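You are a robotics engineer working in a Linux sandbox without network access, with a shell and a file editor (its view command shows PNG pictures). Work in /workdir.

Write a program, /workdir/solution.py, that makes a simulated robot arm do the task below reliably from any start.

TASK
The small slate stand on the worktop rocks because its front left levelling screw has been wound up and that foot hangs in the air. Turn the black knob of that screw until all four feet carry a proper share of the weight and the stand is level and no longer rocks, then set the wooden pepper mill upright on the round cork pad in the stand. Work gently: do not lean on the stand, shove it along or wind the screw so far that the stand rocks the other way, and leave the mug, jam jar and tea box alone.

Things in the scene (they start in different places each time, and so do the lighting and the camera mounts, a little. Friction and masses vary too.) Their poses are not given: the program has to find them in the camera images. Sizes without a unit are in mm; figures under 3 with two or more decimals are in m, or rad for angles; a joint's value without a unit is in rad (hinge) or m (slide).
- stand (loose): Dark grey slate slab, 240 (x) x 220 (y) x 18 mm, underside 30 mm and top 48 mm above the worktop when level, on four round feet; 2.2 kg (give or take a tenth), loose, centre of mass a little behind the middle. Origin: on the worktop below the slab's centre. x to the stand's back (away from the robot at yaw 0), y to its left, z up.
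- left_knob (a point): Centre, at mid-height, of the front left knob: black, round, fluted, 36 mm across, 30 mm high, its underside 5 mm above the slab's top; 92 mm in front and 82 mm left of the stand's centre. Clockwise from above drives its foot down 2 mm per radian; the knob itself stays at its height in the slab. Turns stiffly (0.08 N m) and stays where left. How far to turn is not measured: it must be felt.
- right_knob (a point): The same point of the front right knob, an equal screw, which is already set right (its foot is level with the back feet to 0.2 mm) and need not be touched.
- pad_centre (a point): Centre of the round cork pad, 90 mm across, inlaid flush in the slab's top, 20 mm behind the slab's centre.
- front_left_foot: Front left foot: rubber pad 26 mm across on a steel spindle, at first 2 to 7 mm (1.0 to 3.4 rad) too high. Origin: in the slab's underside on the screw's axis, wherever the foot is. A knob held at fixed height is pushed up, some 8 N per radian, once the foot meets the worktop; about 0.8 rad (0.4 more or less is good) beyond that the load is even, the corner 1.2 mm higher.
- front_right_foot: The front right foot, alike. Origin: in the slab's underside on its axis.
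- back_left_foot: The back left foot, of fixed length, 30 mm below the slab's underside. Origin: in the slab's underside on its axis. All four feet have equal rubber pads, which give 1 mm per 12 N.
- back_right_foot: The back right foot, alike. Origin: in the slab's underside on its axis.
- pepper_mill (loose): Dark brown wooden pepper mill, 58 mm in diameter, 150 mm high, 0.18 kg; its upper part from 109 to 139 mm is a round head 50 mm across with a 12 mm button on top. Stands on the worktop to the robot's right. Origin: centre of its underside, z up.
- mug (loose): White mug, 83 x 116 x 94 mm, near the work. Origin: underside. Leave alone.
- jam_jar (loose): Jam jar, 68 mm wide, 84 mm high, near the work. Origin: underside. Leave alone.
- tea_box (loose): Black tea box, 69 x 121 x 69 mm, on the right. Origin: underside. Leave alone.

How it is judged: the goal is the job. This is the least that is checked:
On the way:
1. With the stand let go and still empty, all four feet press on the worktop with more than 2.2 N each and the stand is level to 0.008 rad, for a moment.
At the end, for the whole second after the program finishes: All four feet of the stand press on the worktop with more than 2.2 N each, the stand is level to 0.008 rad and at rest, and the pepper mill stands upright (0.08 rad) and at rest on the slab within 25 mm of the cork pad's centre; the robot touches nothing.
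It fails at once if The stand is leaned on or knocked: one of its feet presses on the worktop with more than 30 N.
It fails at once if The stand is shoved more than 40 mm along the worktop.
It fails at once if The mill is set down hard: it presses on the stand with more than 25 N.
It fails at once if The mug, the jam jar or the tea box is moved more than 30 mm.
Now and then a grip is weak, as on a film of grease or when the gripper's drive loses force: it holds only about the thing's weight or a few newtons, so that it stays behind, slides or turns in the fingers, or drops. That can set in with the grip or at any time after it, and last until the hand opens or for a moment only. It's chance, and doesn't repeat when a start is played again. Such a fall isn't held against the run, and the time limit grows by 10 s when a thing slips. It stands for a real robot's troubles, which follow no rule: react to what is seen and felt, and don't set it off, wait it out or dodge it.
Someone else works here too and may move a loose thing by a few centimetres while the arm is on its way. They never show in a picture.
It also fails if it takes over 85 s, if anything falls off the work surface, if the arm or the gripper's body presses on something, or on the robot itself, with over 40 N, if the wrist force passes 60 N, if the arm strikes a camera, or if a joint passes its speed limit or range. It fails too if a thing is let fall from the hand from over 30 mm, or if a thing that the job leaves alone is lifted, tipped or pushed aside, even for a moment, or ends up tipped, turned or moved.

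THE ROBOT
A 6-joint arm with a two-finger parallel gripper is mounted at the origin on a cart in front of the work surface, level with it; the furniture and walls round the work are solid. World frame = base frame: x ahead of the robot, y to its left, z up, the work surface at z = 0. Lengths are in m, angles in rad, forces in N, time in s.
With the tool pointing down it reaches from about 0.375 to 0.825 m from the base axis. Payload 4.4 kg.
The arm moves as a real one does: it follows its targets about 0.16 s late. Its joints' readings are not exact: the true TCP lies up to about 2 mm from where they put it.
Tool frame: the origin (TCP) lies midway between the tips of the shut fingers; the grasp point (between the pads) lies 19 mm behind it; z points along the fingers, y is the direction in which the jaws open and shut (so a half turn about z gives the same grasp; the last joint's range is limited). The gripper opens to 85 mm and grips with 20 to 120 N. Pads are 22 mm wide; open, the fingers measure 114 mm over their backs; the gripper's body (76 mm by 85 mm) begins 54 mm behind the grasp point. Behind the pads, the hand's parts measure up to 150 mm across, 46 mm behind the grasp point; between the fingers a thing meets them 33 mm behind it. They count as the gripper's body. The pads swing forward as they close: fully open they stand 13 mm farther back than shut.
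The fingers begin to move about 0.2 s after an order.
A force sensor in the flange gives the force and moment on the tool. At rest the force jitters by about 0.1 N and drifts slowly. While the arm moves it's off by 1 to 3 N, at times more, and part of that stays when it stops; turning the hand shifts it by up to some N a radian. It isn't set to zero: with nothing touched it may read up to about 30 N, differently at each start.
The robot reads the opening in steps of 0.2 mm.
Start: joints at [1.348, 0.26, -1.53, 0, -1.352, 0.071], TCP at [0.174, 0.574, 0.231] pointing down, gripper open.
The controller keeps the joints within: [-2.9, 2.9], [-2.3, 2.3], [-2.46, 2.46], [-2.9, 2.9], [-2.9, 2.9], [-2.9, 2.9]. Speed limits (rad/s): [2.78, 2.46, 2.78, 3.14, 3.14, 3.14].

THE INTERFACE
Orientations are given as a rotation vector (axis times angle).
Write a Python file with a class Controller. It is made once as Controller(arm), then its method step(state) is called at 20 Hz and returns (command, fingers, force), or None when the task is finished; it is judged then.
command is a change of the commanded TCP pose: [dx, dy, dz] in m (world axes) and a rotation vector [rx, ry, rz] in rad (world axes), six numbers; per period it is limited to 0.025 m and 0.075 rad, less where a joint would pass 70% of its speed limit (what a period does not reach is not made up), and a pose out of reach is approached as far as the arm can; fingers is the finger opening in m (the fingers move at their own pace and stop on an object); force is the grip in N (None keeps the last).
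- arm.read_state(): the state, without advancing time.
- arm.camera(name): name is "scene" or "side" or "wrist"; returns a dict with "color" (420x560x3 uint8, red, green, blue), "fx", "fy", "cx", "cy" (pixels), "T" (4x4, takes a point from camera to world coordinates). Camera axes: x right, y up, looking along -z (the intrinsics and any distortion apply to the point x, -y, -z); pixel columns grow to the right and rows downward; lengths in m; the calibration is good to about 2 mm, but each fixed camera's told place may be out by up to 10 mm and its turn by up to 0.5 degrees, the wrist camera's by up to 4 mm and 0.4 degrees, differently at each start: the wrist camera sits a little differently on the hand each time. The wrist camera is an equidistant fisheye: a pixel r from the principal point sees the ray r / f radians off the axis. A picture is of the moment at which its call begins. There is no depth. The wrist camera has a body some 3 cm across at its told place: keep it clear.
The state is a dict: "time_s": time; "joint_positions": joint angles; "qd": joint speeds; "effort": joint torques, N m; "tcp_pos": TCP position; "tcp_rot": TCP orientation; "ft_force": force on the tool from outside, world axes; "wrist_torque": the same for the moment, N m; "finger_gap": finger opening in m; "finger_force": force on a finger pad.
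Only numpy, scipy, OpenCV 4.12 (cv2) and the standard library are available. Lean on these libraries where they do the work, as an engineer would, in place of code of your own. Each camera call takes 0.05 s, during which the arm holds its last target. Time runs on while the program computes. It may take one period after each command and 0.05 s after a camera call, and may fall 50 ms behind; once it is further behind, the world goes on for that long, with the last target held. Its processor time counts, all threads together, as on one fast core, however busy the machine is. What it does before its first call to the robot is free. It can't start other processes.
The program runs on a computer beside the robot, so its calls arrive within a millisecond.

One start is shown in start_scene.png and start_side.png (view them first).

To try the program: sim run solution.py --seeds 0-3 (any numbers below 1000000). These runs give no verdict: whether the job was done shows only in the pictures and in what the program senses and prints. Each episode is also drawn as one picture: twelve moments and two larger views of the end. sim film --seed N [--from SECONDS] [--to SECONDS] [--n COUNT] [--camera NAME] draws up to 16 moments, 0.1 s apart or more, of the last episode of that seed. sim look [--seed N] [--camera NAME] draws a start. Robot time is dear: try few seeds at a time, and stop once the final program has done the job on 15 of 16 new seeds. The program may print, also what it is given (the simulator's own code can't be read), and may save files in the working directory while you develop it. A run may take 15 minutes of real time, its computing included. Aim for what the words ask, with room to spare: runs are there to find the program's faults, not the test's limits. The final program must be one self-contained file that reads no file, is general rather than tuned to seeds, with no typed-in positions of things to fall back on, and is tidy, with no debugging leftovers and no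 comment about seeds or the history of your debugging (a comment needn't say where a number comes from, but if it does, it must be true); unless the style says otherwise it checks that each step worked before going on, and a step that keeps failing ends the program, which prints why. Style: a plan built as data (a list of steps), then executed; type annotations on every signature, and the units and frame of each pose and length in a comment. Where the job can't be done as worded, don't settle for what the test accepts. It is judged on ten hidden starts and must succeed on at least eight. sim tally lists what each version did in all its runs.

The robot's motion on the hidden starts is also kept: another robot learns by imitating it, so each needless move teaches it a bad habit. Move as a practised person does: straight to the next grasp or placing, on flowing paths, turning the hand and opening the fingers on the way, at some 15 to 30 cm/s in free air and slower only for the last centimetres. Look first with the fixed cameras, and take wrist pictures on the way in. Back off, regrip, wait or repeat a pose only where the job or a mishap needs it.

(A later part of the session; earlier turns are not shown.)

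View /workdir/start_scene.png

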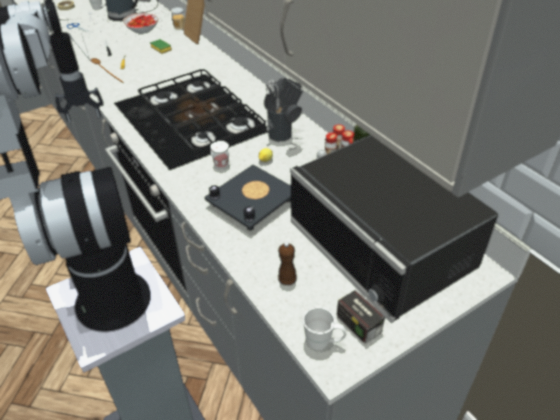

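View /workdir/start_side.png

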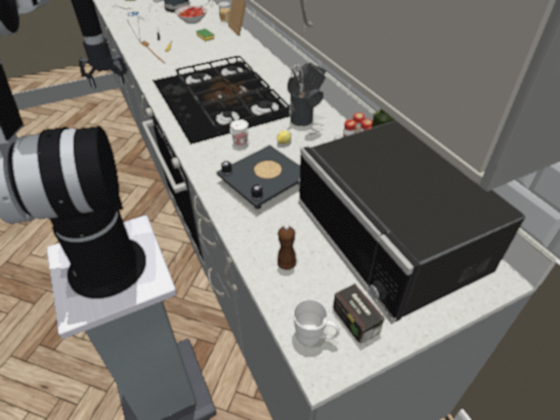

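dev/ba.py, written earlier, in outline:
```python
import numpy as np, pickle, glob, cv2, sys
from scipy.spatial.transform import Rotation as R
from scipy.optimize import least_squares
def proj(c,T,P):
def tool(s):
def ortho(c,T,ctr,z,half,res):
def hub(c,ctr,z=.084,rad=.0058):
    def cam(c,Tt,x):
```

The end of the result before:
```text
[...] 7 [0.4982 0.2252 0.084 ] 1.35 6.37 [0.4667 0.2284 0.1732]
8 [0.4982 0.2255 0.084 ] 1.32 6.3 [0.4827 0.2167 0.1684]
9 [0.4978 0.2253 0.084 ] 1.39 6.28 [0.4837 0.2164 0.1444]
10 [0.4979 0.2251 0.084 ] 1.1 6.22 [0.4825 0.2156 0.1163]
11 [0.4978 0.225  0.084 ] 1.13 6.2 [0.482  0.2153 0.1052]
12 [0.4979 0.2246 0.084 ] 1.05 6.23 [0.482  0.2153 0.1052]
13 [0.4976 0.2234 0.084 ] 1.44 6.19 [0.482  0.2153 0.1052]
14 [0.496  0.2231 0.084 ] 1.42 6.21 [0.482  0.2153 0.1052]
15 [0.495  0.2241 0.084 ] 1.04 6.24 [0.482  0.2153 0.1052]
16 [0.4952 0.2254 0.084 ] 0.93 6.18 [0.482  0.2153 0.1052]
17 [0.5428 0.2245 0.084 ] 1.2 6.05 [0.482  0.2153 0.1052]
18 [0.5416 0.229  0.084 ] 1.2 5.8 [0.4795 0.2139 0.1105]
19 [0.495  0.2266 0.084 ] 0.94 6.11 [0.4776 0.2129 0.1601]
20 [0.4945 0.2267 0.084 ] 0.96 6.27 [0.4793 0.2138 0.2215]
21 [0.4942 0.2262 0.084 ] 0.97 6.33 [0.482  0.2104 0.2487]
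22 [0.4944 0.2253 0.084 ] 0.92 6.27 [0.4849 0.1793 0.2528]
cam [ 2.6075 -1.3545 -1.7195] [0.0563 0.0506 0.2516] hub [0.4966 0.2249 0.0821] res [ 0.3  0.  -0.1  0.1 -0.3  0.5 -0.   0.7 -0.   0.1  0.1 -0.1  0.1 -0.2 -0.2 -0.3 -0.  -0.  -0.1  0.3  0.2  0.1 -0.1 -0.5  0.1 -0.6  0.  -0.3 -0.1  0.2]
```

```bash
cd /workdir; cat > dev/fing.py <<'E'
import sys; sys.path.insert(0,'dev')
from ba import *
B=np.load('data/ba.npy'); rows=[]
for f,x in zip(sorted(glob.glob('data/f_*')),B):
    d=pickle.load(open(f,'rb')); P=d['pics']; row=[]
    for i in (0,5):
        c=P[i]['wrist']; Tt=tool(P[i]['state']); T=c['T'].copy(); T[:3,3]+=Tt[:3,:3]@x[:3]; T[:3,:3]=T[:3,:3]@R.from_rotvec(x[3:6]).as_matrix()
        Tc=np.linalg.inv(Tt)@T
        Z,Y=np.meshgrid(np.arange(.005,-.06,-.000125),np.arange(-.055,.055,.000125),indexing='ij')
        uv=proj(c,Tc,np.stack([np.full_like(Y,.011),Y,Z],-1)).astype('f4')
        im=cv2.remap(c['color'],uv[...,0],uv[...,1],cv2.INTER_CUBIC); g=im.astype('f4').mean(2)
        gap=P[i]['state']['finger_gap']
        zz=Z[:,0]; yy=Y[0]; band=(zz<-.022)&(zz>-.036); pr=np.gradient(g[band].mean(0)); o=[]
        for sg in (-1,1):
            m=np.abs(yy-sg*gap/2)<.003; e=yy[m][(sg*pr[m]).argmax()]
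            m=np.abs(yy-sg*(gap/2+.007))<.003; e2=yy[m][(-sg*pr[m]).argmax()]
            b=np.abs(yy-sg*(gap/2+.003))<.0015; pz=np.abs(np.gradient(im[:,b].astype('f4').mean(1),axis=0)).sum(1); m=(zz>-.022)
            o+=[e,e2,zz[m][pz[m].argmax()]]
        print(gap,np.array(o)*1000)
        im=(255*(im/255.)**.6).astype('u1')
        for z in np.arange(0,-.06,-.01): r=int((.005-z)/.000125); cv2.line(im,(0,r),(880,r),(0,255,0))
        for y in (-gap/2,gap/2): r=int((y+.055)/.000125); cv2.line(im,(r,0),(r,520),(255,0,0))
        row.append(im)
    rows.append(np.hstack(row))
cv2.imwrite('pics/o.png',np.vstack(rows)[...,::-1])
E
python3 dev/fing.py
cat > dev/mill.py <<'E'
import sys; sys.path.insert(0,'dev')
from ba import *
B=np.load('data/ba.npy'); rows=[]
for f,x in zip(sorted(glob.glob('data/f_*')),B):
    d=pickle.load(open(f,'rb')); P=d['pics']; row=[]; ctr=P[-1]['state']['tcp_pos'][:2]
    for i in (24,25,26,27,28,29,30,31,32):
        c=P[i]['wrist']; Tt=tool(P[i]['state']); T=c['T'].copy(); T[:3,3]+=Tt[:3,:3]@x[:3]; T[:3,:3]=T[:3,:3]@R.from_rotvec(x[3:6]).as_matrix()
        c=dict(c,T=T); p,sc,rad=hub(c,ctr,.147); print(i,P[i]['state']['time_s'].__round__(2),P[i]['state']['tcp_pos'],p,sc,rad)
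        if i%2==0: row.append(cv2.resize((255*(ortho(c,T,ctr,.147,.09,.0005)[0]/255.)**.6).astype('u1'),(360,360)))
    rows.append(np.hstack(row))
cv2.imwrite('pics/o2.png',np.vstack(rows)[...,::-1])
E
python3 dev/mill.py
```

View /workdir/pics/o.png

View /workdir/pics/o2.png

```text
0.08544 [-44.125 -49.75  -18.375  44.125  49.375 -19.   ]
0.060000000000000005 [-31.5   -36.75  -10.25   31.375  36.75  -10.375]
0.08544 [-44.125 -49.875 -17.875  44.     49.125 -19.   ]
0.060000000000000005 [-31.5   -36.75  -10.625  31.375  36.5   -10.625]
0.08544 [-44.5  -49.75 -16.75  44.25  49.75 -18.  ]
0.060000000000000005 [-31.75  -37.25    2.5    31.5    37.     -9.625]
24 14.8 [0.4391 0.0496 0.2536] [ 0.3721 -0.2687  0.147 ] 1.5546914 0.004346173372914972
25 15.15 [ 0.4346 -0.0515  0.2529] [ 0.486  -0.2447  0.147 ] 1.2580001 0.005749875485133176
26 15.5 [ 0.4286 -0.1473  0.2519] [ 0.4553 -0.2823  0.147 ] 0.97521305 0.006264153902043779
27 15.85 [ 0.4263 -0.2278  0.2513] [ 0.4557 -0.2827  0.147 ] 0.9636879 0.0063369851697078925
28 16.2 [ 0.4258 -0.2821  0.2509] [ 0.4558 -0.283   0.147 ] 0.9633076 0.006396238233787965
29 16.65 [ 0.4338 -0.3024  0.2485] [ 0.4559 -0.2832  0.147 ] 0.9612682 0.006367863599470927
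30 17.0 [ 0.4329 -0.3018  0.2174] [ 0.4556 -0.2833  0.147 ] 0.9709462 0.006452984933174235
31 17.35 [ 0.4326 -0.3017  0.1837] [ 0.4555 -0.2833  0.147 ] 0.9708062 0.006414404813205565
32 18.0 [ 0.432  -0.3019  0.1703] [ 0.4553 -0.2834  0.147 ] 0.96112186 0.006457206411976165
24 14.8 [0.4627 0.0516 0.2537] [ 0.4146 -0.2326  0.147 ] 1.8088654 0.006660478236082054
25 15.15 [ 0.4624 -0.0415  0.2526] [ 0.5182 -0.2244  0.147 ] 1.2099006 0.006963796290954252
26 15.5 [ 0.4639 -0.1302  0.2522] [ 0.4855 -0.2402  0.147 ] 0.7065454 0.005660886375861109
27 15.85 [ 0.4664 -0.2047  0.2517] [ 0.4862 -0.2402  0.147 ] 0.7423956 0.005786301481737839
28 16.2 [ 0.4695 -0.2552  0.2513] [ 0.4865 -0.2404  0.147 ] 0.856156 0.005990728839118232
29 16.65 [ 0.4743 -0.2715  0.2486] [ 0.4865 -0.2405  0.147 ] 0.9535207 0.005935796515117395
30 17.0 [ 0.4746 -0.2716  0.2174] [ 0.4867 -0.2406  0.147 ] 1.0300564 0.0059935875618976515
31 17.35 [ 0.4745 -0.2716  0.1837] [ 0.4863 -0.2406  0.147 ] 0.8060266 0.006344006244235703
32 18.0 [ 0.474  -0.2719  0.1703] [ 0.4659 -0.2149  0.147 ] 0.8309686 0.005385481035909121
24 14.8 [0.4873 0.0527 0.2536] [ 0.4284 -0.2536  0.147 ] 1.7847466 0.006038819962230909
25 15.15 [ 0.4872 -0.0244  0.2536] [ 0.5346 -0.2256  0.147 ] 1.1320168 0.00539585838095135
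26 15.5 [ 0.4846 -0.0981  0.2524] [ 0.4962 -0.205   0.147 ] 0.9270758 0.006386549742878454
27 15.85 [ 0.4854 -0.16    0.2519] [ 0.4967 -0.2052  0.147 ] 0.7987982 0.006086260233609919
28 16.2 [ 0.4865 -0.2017  0.2517] [ 0.496  -0.2044  0.147 ] 1.0487007 0.005556756143091929
29 16.65 [ 0.4893 -0.2144  0.2486] [ 0.4958 -0.2039  0.147 ] 1.0442841 0.0052583871669529035
30 17.0 [ 0.4895 -0.2145  0.2173] [ 0.4956 -0.2039  0.147 ] 1.0353876 0.00526331224393509
31 17.35 [ 0.4895 -0.2145  0.1837] [ 0.5132 -0.2139  0.147 ] 0.74616355 0.0062436826294465135
32 18.0 [ 0.489  -0.2149  0.1703] [ 0.513 -0.214  0.147] 0.8373102 0.006214668838388742
```

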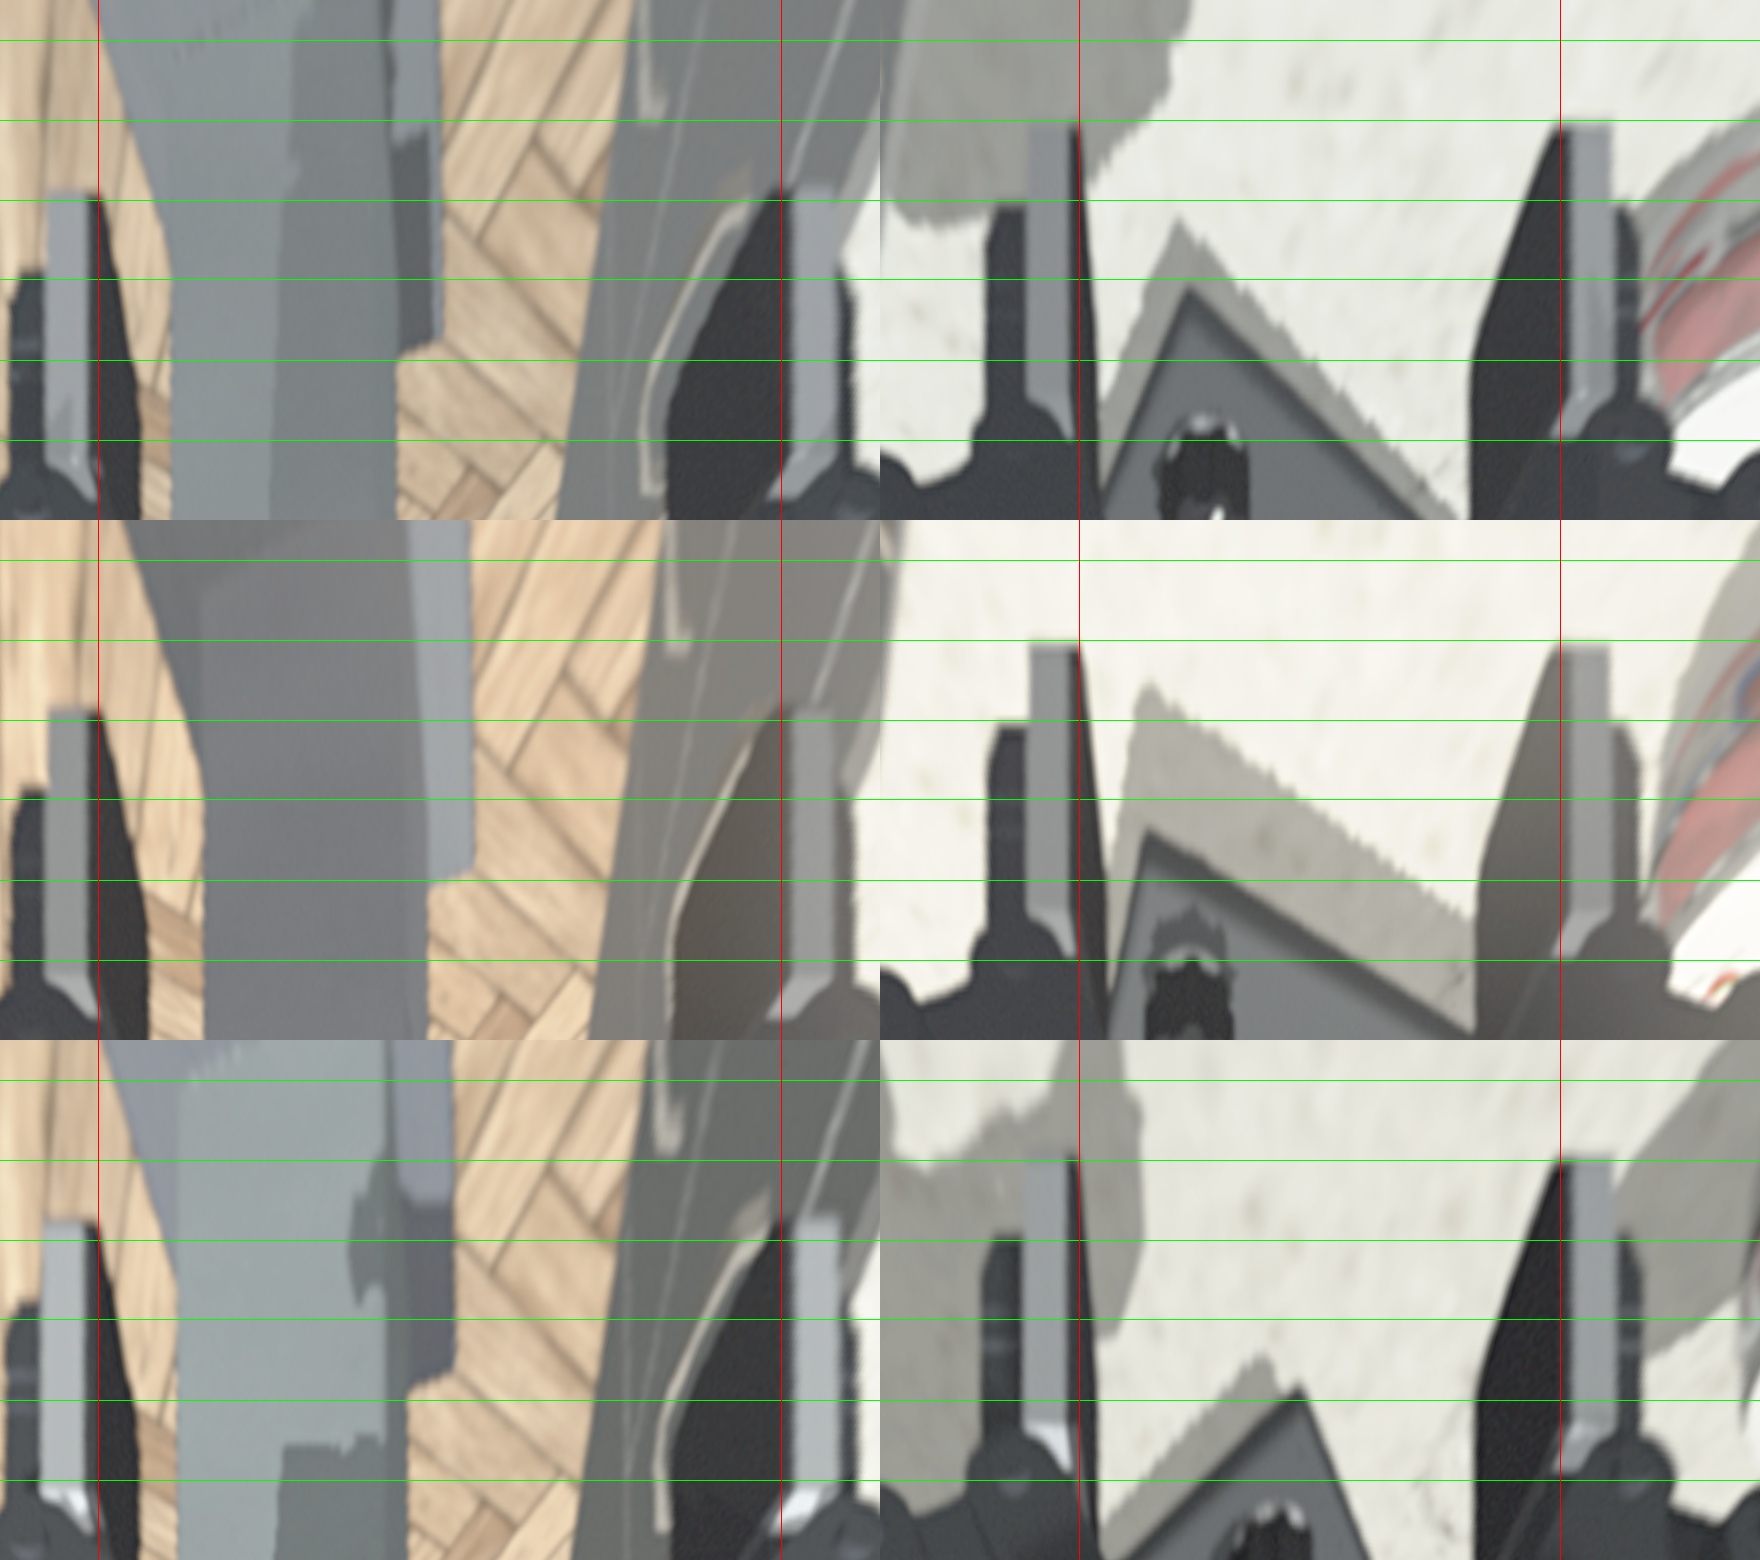

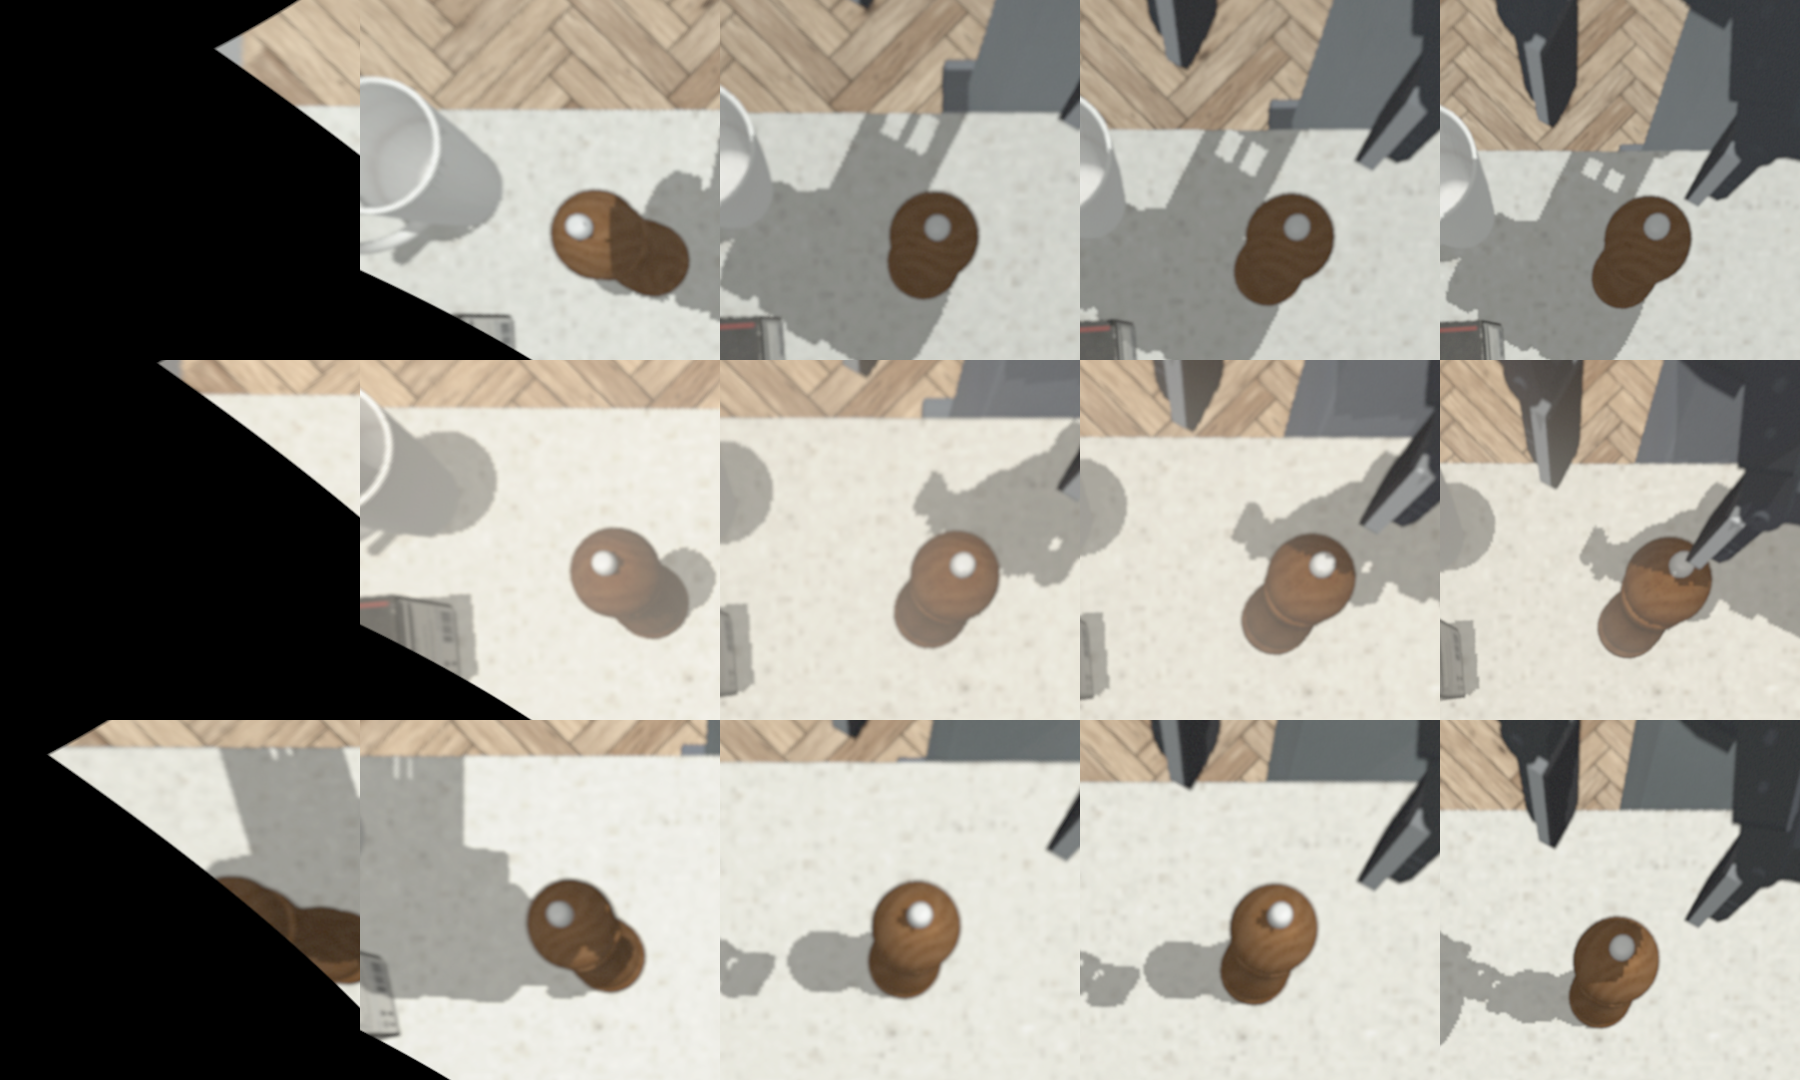

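```bash
cd /workdir; cat > dev/part1.py <<'E'
"""Level the slate stand by feel, then set the pepper mill on its cork pad.

Units are m, rad, N and s. Positions are in the world frame (the robot's base,
z = 0 on the worktop) unless a comment names another frame.
"""
from __future__ import annotations

from collections.abc import Callable, Generator, Sequence
from dataclasses import dataclass
from typing import Any

import cv2
import numpy as np
from scipy.interpolate import BSpline
from scipy.optimize import least_squares
from scipy.spatial.transform import Rotation

cv2.setNumThreads(1)

Array = np.ndarray
UP = np.array([0.0, 0.0, 1.0])

# The stand: m, stand frame (origin on the worktop below the slab's centre).
SLAB_HALF = np.array([0.120, 0.110])
SLAB_UNDERSIDE, SLAB_TOP = 0.030, 0.048
PAD_CENTRE, PAD_RADIUS = np.array([0.020, 0.0, SLAB_TOP]), 0.045
LEFT_HUB, HUB_RADIUS = np.array([-0.092, 0.082, 0.083]), 0.0063  # steel disc on top of the knob
KNOB_WIDTH = 0.036

# The mill: m, mill frame (origin in its underside, z along its axis).
MILL_PROFILE = np.array([  # height, radius
    [0.000, 0.028], [0.015, 0.029], [0.045, 0.025], [0.080, 0.018], [0.095, 0.019],
    [0.110, 0.024], [0.122, 0.025], [0.132, 0.021], [0.139, 0.012]])
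MILL_MIDDLE = 0.066
BUTTON_HEIGHT, BUTTON_RADIUS = 0.145, 0.006
HEAD_HEIGHT, HEAD_WIDTH = 0.124, 0.050

# The hand: m, tool frame.
PAD_HALF_WIDTH = 0.011
OPEN_PAD_TIP = -0.0187  # z of the pads' visible ends with the hand fully open
PAD_STRIP = (0.0014, 0.0068)  # y of the edges of a pad's pale flank, from its gripping face

REACH = (0.375, 0.825)  # m from the base axis


# ---------------------------------------------------------------- seeing

@dataclass(frozen=True)
class View:
    """One picture with the geometry of its camera."""
    image: Array  # RGB, float32
    focal: Array  # px
    centre: Array  # px
    pose: Array  # 4x4, camera frame to the frame in which points are given, m
    fisheye: bool

    @property
    def eye(self) -> Array:
        return self.pose[:3, 3]

    def project(self, points: Array) -> Array:
        """Pixels (column, row) of points (m)."""
        local = ((points - self.eye) @ self.pose[:3, :3] * (1, -1, -1)).astype(np.float32)
        if self.fisheye:
            radius = np.hypot(local[..., 0], local[..., 1]) + 1e-9
            scale = np.arctan2(radius, local[..., 2]) / radius
        else:
            scale = 1 / np.maximum(local[..., 2], 1e-3)
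        return (self.centre + self.focal * local[..., :2] * scale[..., None]).astype(np.float32)

    def on_plane(self, pixels: Array, height: float) -> Array:
        """The points (m) at z = height (m) that pixels show."""
        flat = (pixels - self.centre) / self.focal
        angle = np.linalg.norm(flat, axis=-1, keepdims=True) + 1e-9
        depth = angle / np.tan(angle) if self.fisheye else np.ones_like(angle)
        rays = (np.concatenate([flat, depth], -1) * (1, -1, -1)) @ self.pose[:3, :3].T
        return self.eye + rays * (height - self.eye[2]) / rays[..., 2:]

    def colours(self, points: Array) -> Array:
        """RGB at an (n, m, 3) array of points (m); black outside the picture."""
        return cv2.remap(self.image, self.project(points), None, cv2.INTER_LINEAR)


def square_grid(centre: Array, half: float, step: float) -> Array:
    """Level grid of points (m) round centre, half (m) to each side, step (m) apart."""
    ticks = np.arange(-round(half / step), round(half / step) + 1) * step
    return centre + np.stack(np.meshgrid(ticks, ticks, [0.0], indexing="ij"), -1)[:, :, 0]


def ring_mean(image: Array, step: float, inner: float, outer: float) -> Array:
    """Mean of a top view (step m per cell) over the ring inner..outer (m) round each cell."""
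    radius = np.linalg.norm(square_grid(np.zeros(3), outer, step), axis=-1)
    ring = ((radius >= inner) & (radius <= outer)).astype(np.float32)
    return cv2.filter2D(image.astype(np.float32), -1, ring / ring.sum())


def peak(score: Array, grid: Array) -> tuple[Array, float]:
    """The grid point with the best score, and that score."""
    index = np.unravel_index(score.argmax(), score.shape)
    return grid[index].copy(), float(score[index])


def heading(angle: float | Array) -> Array:
    """Level unit vector at angle (rad) from x."""
    return np.stack([np.cos(angle), np.sin(angle), np.zeros_like(angle)], -1)


def lightness(rgb: Array) -> Array:
    return np.log(rgb.mean(-1) + 10)


def warmth(rgb: Array) -> Array:
    """About 0 for greys, 0.15 and more for wood and cork."""
    return (rgb[..., 0] - rgb[..., 2]) / (rgb[..., 0] + rgb[..., 2] + 20)


def is_cork(rgb: Array) -> Array:
    return (warmth(rgb) > 0.10) & (rgb[..., 0] > 80) & (rgb[..., 0] > 1.08 * rgb[..., 1])


def is_slate(rgb: Array) -> Array:
    return (warmth(rgb) < 0.07) & (rgb.max(-1) < 140) & (rgb.max(-1) > 0)


def is_wood(rgb: Array) -> Array:
    return (warmth(rgb) > 0.09) & (rgb[..., 1] < 125) & (rgb[..., 0] > 1.13 * rgb[..., 1])


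def fit_circle(view: View, guess: Array, radius: float, band: float,
               feature: Callable[[Array], Array]) -> tuple[Array, float]:
    """Centre (m) of a level disc in which feature is high, and the share of its rim that was seen.

    The rim is sought within band (m) of the circle of radius (m) round guess (m).
    """
    spokes = heading(np.linspace(0, 2 * np.pi, 64, endpoint=False))
    points = guess + spokes[:, None] * np.linspace(radius - band, radius + band, 49)[:, None]
    fall = -np.gradient(cv2.GaussianBlur(feature(view.colours(points)), (9, 1), 2), axis=1)
    strong = fall.max(1) > 0.25 * np.percentile(fall.max(1), 90)
    if strong.sum() < 8:
        return guess, 0.0
    rim = points[np.arange(len(spokes)), fall.argmax(1)][strong, :2]
    fit = least_squares(lambda xy: np.linalg.norm(rim - xy, axis=1) - radius, guess[:2],
                        loss="cauchy", f_scale=band / 8, x_scale=band, max_nfev=15)
    return np.append(fit.x, guess[2]), float(np.sum(np.abs(fit.fun) < band / 3) / len(spokes))


def wrist_camera_shift(view: View, gap: float) -> Array:
    """How far (m, tool frame) the wrist camera is from its told place.

    view is in the tool frame and shows the hand fully open, by gap (m).
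    """
    edges, lighter = [], []  # points on the pads' edges; directions to each edge's lighter side
    for side in (-1, 1):
        for face, first, sign in ((PAD_STRIP[0], 0.002, side), (PAD_STRIP[1], 0.012, -side)):
            for back in np.linspace(first, 0.028, 8):
                edges.append([PAD_HALF_WIDTH, side * (gap / 2 + face), OPEN_PAD_TIP - back])
                lighter.append([0, sign, 0])
        for x in np.linspace(-0.8, 1, 8) * PAD_HALF_WIDTH:
            edges.append([x, side * gap / 2, OPEN_PAD_TIP])
            lighter.append([0, -0.7 * side, 0.7])
    for face in np.linspace(0.0005, PAD_STRIP[1] - 0.001, 12):  # the pad that stands against the floor
        edges.append([PAD_HALF_WIDTH, -(gap / 2 + face), OPEN_PAD_TIP])
        lighter.append([0, 0, 1.8])
    shift = np.zeros(3)
    for half, count, across in ((0.006, 13, 0.0009), (0.0012, 9, 0.0005), (0.0004, 9, 0.0004)):
        ticks = np.linspace(-half, half, count)
        shifts = shift + np.stack(np.meshgrid(ticks, ticks, ticks), -1).reshape(-1, 3)
        points, step = np.array(edges) - shifts[:, None], across * np.array(lighter)
        contrast = view.colours(points + step).mean(-1) - view.colours(points - step).mean(-1)
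        shift = shifts[np.tanh(contrast / 40).mean(1).argmax()]
    return shift


def find_stand(view: View) -> tuple[Array, float] | None:
    """The cork pad's centre (m) and the stand's yaw (rad), from a fixed camera."""
    step = 0.005
    grid = square_grid(np.array([np.mean(REACH), 0.0, SLAB_TOP]), 0.5, step)
    rgb = view.colours(grid)
    pad, score = peak(ring_mean(is_cork(rgb), step, 0, 0.85 * PAD_RADIUS)
                      * ring_mean(is_slate(rgb), step, 1.15 * PAD_RADIUS, 1.8 * PAD_RADIUS), grid)
    if score < 0.4:
        return None
    pad, _ = fit_circle(view, pad, PAD_RADIUS, 0.015, warmth)
    along = np.linspace(-0.9, 0.9, 20)[:, None]
    normals = np.repeat([[1.0, 0], [0, 1], [-1, 0], [0, -1]], len(along), axis=0)
    outline = (normals + np.tile(along, (4, 1)) * normals[:, ::-1]) * SLAB_HALF - PAD_CENTRE[:2]
    yaws = np.linspace(-np.pi / 4, np.pi / 4, 91)
    axes = np.stack([heading(yaws), heading(yaws + np.pi / 2)], 1)
    points, outward = pad + outline @ axes, normals @ axes
    facing = np.sum((view.eye - points) * outward, -1) > 0
    points[..., 2] = np.where(facing, SLAB_UNDERSIDE, SLAB_TOP)
    contrast = (lightness(view.colours(points + 0.005 * outward))
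                - lightness(view.colours(points - 0.005 * outward)))
    return pad, float(yaws[np.clip(contrast, 0, 1).mean(1).argmax()])


def find_hub(view: View, near: Array, within: float) -> Array | None:
    """Centre (m) of the steel disc on a knob, sought within (m) of near (m), from the wrist."""
    step = 0.001
    grid = square_grid(near, within + KNOB_WIDTH / 2, step)
    light = lightness(view.colours(grid))
    disc = cv2.erode(light, cv2.getStructuringElement(cv2.MORPH_ELLIPSE, (9, 9)))
    thick = cv2.morphologyEx(light, cv2.MORPH_OPEN, np.ones((5, 5), np.uint8))  # without the pointer
    ring = np.zeros((27, 27), np.uint8)
    cv2.circle(ring, (13, 13), 11, 1, 3)
    score = disc - cv2.dilate(thick, ring)
    score[np.linalg.norm(grid - near, axis=-1) > within] = 0
    hub, contrast = peak(score, grid)
    if contrast < 0.25:
        return None
    hub, seen = fit_circle(view, hub, HUB_RADIUS, 0.0035, lambda rgb: rgb.mean(-1))
    return hub if seen > 0.7 else None


def pointer_angle(view: View, hub: Array) -> float | None:
    """Direction (rad, from x) of the white line on the knob whose hub (m) is given."""
    angles = np.radians(np.arange(360.0))
    points = hub + heading(angles)[:, None] * np.linspace(0.0085, 0.0135, 8)[:, None]
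    light = np.sort(lightness(view.colours(points)), 1)[:, 1]
    line = light - np.maximum(np.roll(light, 16), np.roll(light, -16))
    if line.max() < 0.25:
        return None
    near = (line.argmax() + np.arange(-12, 13)) % len(angles)
    weight = np.maximum(light[near] - light[near].max() + 0.6 * line.max(), 0)
    return float(np.angle(np.sum(weight * np.exp(1j * angles[near]))))


def mill_silhouette(view: View, base: Array, axis: Array) -> Array:
    """Mask of the mill's wood with its underside's centre at base (m) and its unit axis."""
    across = np.linalg.svd(axis[None])[2][1:]
    circle = heading(np.linspace(0, 2 * np.pi, 20, endpoint=False))[:, :2] @ across
    rings = view.project(base + MILL_PROFILE[:, None, :1] * axis + MILL_PROFILE[:, None, 1:] * circle)
    mask = np.zeros(view.image.shape[:2], np.uint8)
    for pair in zip(rings, rings[1:]):
        hull = cv2.convexHull(np.round(np.vstack(pair) * 8).astype(np.int32))
        cv2.fillConvexPoly(mask, hull, 1, shift=3)
    return mask > 0


def find_button(view: View, near: Array, within: float) -> Array | None:
    """Centre (m) of the steel button on the mill, sought within (m) of near (m), from the wrist."""
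    step = 0.001
    grid = square_grid(near, within + 2 * BUTTON_RADIUS, step)
    rgb = view.colours(grid)
    wood = is_wood(rgb)
    steel = (warmth(rgb) < 0.07) & (rgb.mean(-1) > 45)
    score = (ring_mean(steel, step, 0, 0.8 * BUTTON_RADIUS)
             * ring_mean(wood, step, 1.2 * BUTTON_RADIUS, 1.8 * BUTTON_RADIUS))
    score[np.linalg.norm(grid - near, axis=-1) > within] = 0
    button, match = peak(score, grid)
    if match < 0.55:
        return None
    button, seen = fit_circle(view, button, BUTTON_RADIUS, 0.0035, lambda rgb: -warmth(rgb))
    return button if seen > 0.5 else None
E
cat > dev/t1.py <<'E'
import sys,time,pickle,glob; sys.path.insert(0,'dev')
from part1 import *
from ba import tool
np.set_printoptions(precision=4,suppress=True,linewidth=200)
def V(c,pose=None,fish=False): return View(c['color'].astype('f4'),np.array([c['fx'],c['fy']]),np.array([c['cx'],c['cy']]),c['T'] if pose is None else pose,fish)
if __name__=='__main__':
  for f in sorted(glob.glob('data/g_*')):
    d=pickle.load(open(f,'rb')); t=time.time(); a=[find_stand(V(d[n])) for n in('scene','side')]; t1=time.time()
    sh=wrist_camera_shift(V(d['wrist'],np.linalg.inv(tool(d['state']))@d['wrist']['T'],True),d['state']['finger_gap'])
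    print(a,sh*1000,round(t1-t,3),round(time.time()-t1,3))
  for f,x in zip(sorted(glob.glob('data/f_*')),np.load('data/ba.npy')):
    P=pickle.load(open(f,'rb'))['pics']; d=P[0]
    sh=wrist_camera_shift(V(d['wrist'],np.linalg.inv(tool(d['state']))@d['wrist']['T'],True),d['state']['finger_gap'])
    print('shift',sh*1000,'BA',x[:3]*1000,x[6:])
    for n in('scene','side'):
        pad,yaw=find_stand(V(d[n])); k=pad+Rotation.from_euler('z',yaw).apply(LEFT_HUB-PAD_CENTRE); print(k)
    for i in range(3,33):
        c=P[i]['wrist']; T=c['T'].copy(); T[:3,3]+=tool(P[i]['state'])[:3,:3]@sh; v=V(c,T,True); t=time.time()
        if i<23:
            h=find_hub(v,k,.07); print(i,None if h is None else ((h-x[6:])*1000,pointer_angle(v,h)),round(time.time()-t,3))
        else: print(i,find_button(v,np.r_[P[-1]['state']['tcp_pos'][:2],BUTTON_HEIGHT],.08),round(time.time()-t,3))
E
OMP_NUM_THREADS=1 python3 dev/t1.py
```

```text
[(array([0.5664, 0.1797, 0.048 ]), 0.27925268031909267), (array([0.562 , 0.1601, 0.048 ]), 0.296705972839036)] [ 0.9  2.  -1.1] 0.071 0.067
[(array([0.5515, 0.1188, 0.048 ]), -0.13962634015954634), (array([0.558 , 0.1145, 0.048 ]), -0.15707963267948966)] [-0.9 -0.8 -0.4] 0.059 0.061
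[(array([0.5617, 0.1885, 0.048 ]), 0.08726646259971649), (array([0.5483, 0.1735, 0.048 ]), 0.05235987755982996)] [ 1.5 -2.  -0.7] 0.046 0.057
[(array([0.5874, 0.1387, 0.048 ]), -0.2094395102393195), (array([0.591 , 0.1269, 0.048 ]), -0.22689280275926282)] [ 2.6 -1.  -3.7] 0.045 0.063
[(array([0.5769, 0.1281, 0.048 ]), -0.2094395102393195), (array([0.5774, 0.1117, 0.048 ]), -0.24434609527920614)] [-1.4 -0.7 -5.1] 0.044 0.061
[(array([0.5704, 0.1468, 0.048 ]), -0.12217304763960302), (array([0.5737, 0.159 , 0.048 ]), -0.12217304763960302)] [-3.  -1.4 -4.9] 0.07 0.061
[(array([0.5684, 0.1163, 0.048 ]), -0.06981317007977317), (array([0.5804, 0.1234, 0.048 ]), -0.03490658503988653)] [-0.6 -1.9  0.6] 0.046 0.058
[(array([0.5688, 0.1714, 0.048 ]), -0.19198621771937618), (array([0.562 , 0.1664, 0.048 ]), -0.17453292519943298)] [-0.7  0.5 -0.7] 0.048 0.06
shift [ 1.5 -2.  -0.7] BA [ 0.7842 -2.5726 -0.3688] [0.4389 0.2528 0.0829]
[0.443  0.2604 0.083 ]
[0.4322 0.2495 0.083 ]
3 None 0.01
4 None 0.005
5 (array([-1.2437, -0.7939,  0.109 ]), 1.9542567299991576) 0.009
6 (array([-0.2022, -0.8009,  0.109 ]), 1.983672371226609) 0.009
7 (array([-0.2524, -0.4763,  0.109 ]), 1.949995012612923) 0.008
8 (array([-0.1261, -0.475 ,  0.109 ]), 1.9544628032635638) 0.008
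9 (array([-0.0199, -0.5029,  0.109 ]), 1.950462112598748) 0.009
10 (array([ 0.0677, -0.4999,  0.109 ]), 1.9465812456229266) 0.009
11 (array([ 0.157 , -0.5226,  0.109 ]), 1.9539613673220622) 0.01
12 (array([ 0.0427, -0.5741,  0.109 ]), 1.948874003293043) 0.01
13 (array([-0.2291, -0.4811,  0.109 ]), 1.9438959653109598) 0.009
14 (array([-0.2913, -0.0596,  0.109 ]), 1.9459823528103435) 0.009
15 (array([-0.0276,  0.1611,  0.109 ]), 1.9399141670086093) 0.01
16 (array([0.2647, 0.0764, 0.109 ]), 1.9486379094640691) 0.009
17 (array([ 0.3399, -0.0373,  0.109 ]), 1.9493964542361726) 0.009
18 (array([0.3689, 0.0277, 0.109 ]), 1.95175239369893) 0.009
19 (array([0.555, 0.305, 0.109]), 1.9420763703000201) 0.008
20 (array([0.7136, 0.9725, 0.109 ]), 1.9515716005009234) 0.008
21 (array([0.6873, 1.2266, 0.109 ]), 1.9376154335004783) 0.008
22 (array([0.896 , 1.6077, 0.109 ]), 1.9429340235880797) 0.009
23 None 0.007
24 None 0.007
25 [ 0.4557 -0.2785  0.145 ] 0.01
26 [ 0.4557 -0.2808  0.145 ] 0.011
27 None 0.011
28 None 0.011
29 None 0.012
30 [ 0.4539 -0.2812  0.145 ] 0.011
31 [ 0.454  -0.2811  0.145 ] 0.011
32 [ 0.4559 -0.2829  0.145 ] 0.012
shift [ 0.9  2.  -1.1] BA [ 0.2103  2.0458 -0.5838] [0.4353 0.231  0.0829]
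[0.4362 0.2277 0.083 ]
[0.4309 0.2058 0.083 ]
3 None 0.007
4 None 0.007
5 (array([-0.7209, -0.4233,  0.1196]), 2.9117573335518756) 0.009
6 None 0.005
7 (array([ 0.1006, -0.2441,  0.1196]), 2.9151241239577232) 0.009
8 (array([ 0.115 , -0.1713,  0.1196]), 2.9153037752560382) 0.009
9 (array([ 0.1823, -0.2569,  0.1196]), 2.9165456102646856) 0.01
10 (array([ 0.1896, -0.368 ,  0.1196]), 2.9147506951143485) 0.01
11 (array([ 0.1627, -0.4321,  0.1196]), 2.9161749939642223) 0.011
12 (array([ 0.1615, -0.5225,  0.1196]), 2.9100283915646763) 0.011
13 (array([-0.0555, -0.6078,  0.1196]), 2.909150971825383) 0.012
14 (array([-0.3693, -0.4129,  0.1196]), 2.9051055345194494) 0.009
15 (array([-0.2163, -0.0428,  0.1196]), 2.9107118387733326) 0.009
16 (array([-0.0053,  0.0481,  0.1196]), 2.9229475467997874) 0.01
17 (array([ 0.1734, -0.0085,  0.1196]), 2.923368660639653) 0.01
18 (array([0.1847, 0.051 , 0.1196]), 2.9279059390394275) 0.01
19 (array([0.1797, 0.3818, 0.1196]), 2.9239094004178363) 0.009
20 (array([0.1231, 0.8414, 0.1196]), 2.9214531291126176) 0.008
21 (array([0.1873, 1.0192, 0.1196]), 2.9222086062465014) 0.008
22 (array([0.3631, 1.2365, 0.1196]), 2.9294895511342873) 0.009
23 None 0.007
24 None 0.007
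25 [ 0.4846 -0.2418  0.145 ] 0.01
26 [ 0.4849 -0.2407  0.145 ] 0.01
27 [ 0.4862 -0.2401  0.145 ] 0.01
28 [ 0.4863 -0.2403  0.145 ] 0.011
29 [ 0.4867 -0.2397  0.145 ] 0.013
30 None 0.013
31 [ 0.4862 -0.2405  0.145 ] 0.013
32 [ 0.4864 -0.2408  0.145 ] 0.012
shift [ 2.6 -1.  -3.7] BA [ 2.6075 -1.3545 -1.7195] [0.4966 0.2249 0.0821]
[0.4949 0.2421 0.083 ]
[0.5003 0.232  0.083 ]
3 None 0.006
4 None 0.006
5 (array([ 1.0936, -1.236 ,  0.8799]), 2.8969907955767225) 0.013
6 (array([ 1.1352, -0.7087,  0.8799]), 2.9018520176970632) 0.012
7 (array([1.2104, 0.1316, 0.8799]), 2.905555069320728) 0.011
8 (array([1.0003, 0.718 , 0.8799]), 2.904101759869975) 0.011
9 (array([0.6603, 0.3859, 0.8799]), 2.9042724062558793) 0.012
10 (array([1.0281, 0.163 , 0.8799]), 2.906472693344919) 0.011
11 (array([1.2317, 0.0009, 0.8799]), 2.902703151226898) 0.013
12 (array([ 1.1925, -0.2349,  0.8799]), 2.9071220058964453) 0.01
13 (array([ 0.9113, -0.9256,  0.8799]), 2.8945084702631965) 0.009
14 (array([-0.1562, -1.0204,  0.8799]), 2.891090917206467) 0.01
15 (array([-0.6716, -0.2179,  0.8799]), 2.8994938831847357) 0.01
16 (array([-0.4339,  0.659 ,  0.8799]), 2.908542655770557) 0.011
17 (array([-0.0788,  0.938 ,  0.8799]), 2.9182511686572083) 0.01
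18 (array([-0.2908,  0.9608,  0.8799]), 2.9174742657132384) 0.01
19 (array([-0.4878,  1.1654,  0.8799]), 2.9148105544823792) 0.009
20 (array([-0.8561,  0.8366,  0.8799]), 2.9077916682861846) 0.009
21 (array([-0.7815,  0.3922,  0.8799]), 2.9043469701823663) 0.009
22 (array([-0.5923,  0.3134,  0.8799]), 2.9159414767077845) 0.011
23 None 0.007
24 None 0.011
25 None 0.013
26 None 0.013
27 [ 0.494  -0.2066  0.145 ] 0.016
28 None 0.013
29 None 0.014
30 None 0.013
31 [ 0.5102 -0.2136  0.145 ] 0.014
32 [ 0.5122 -0.2143  0.145 ] 0.014
```

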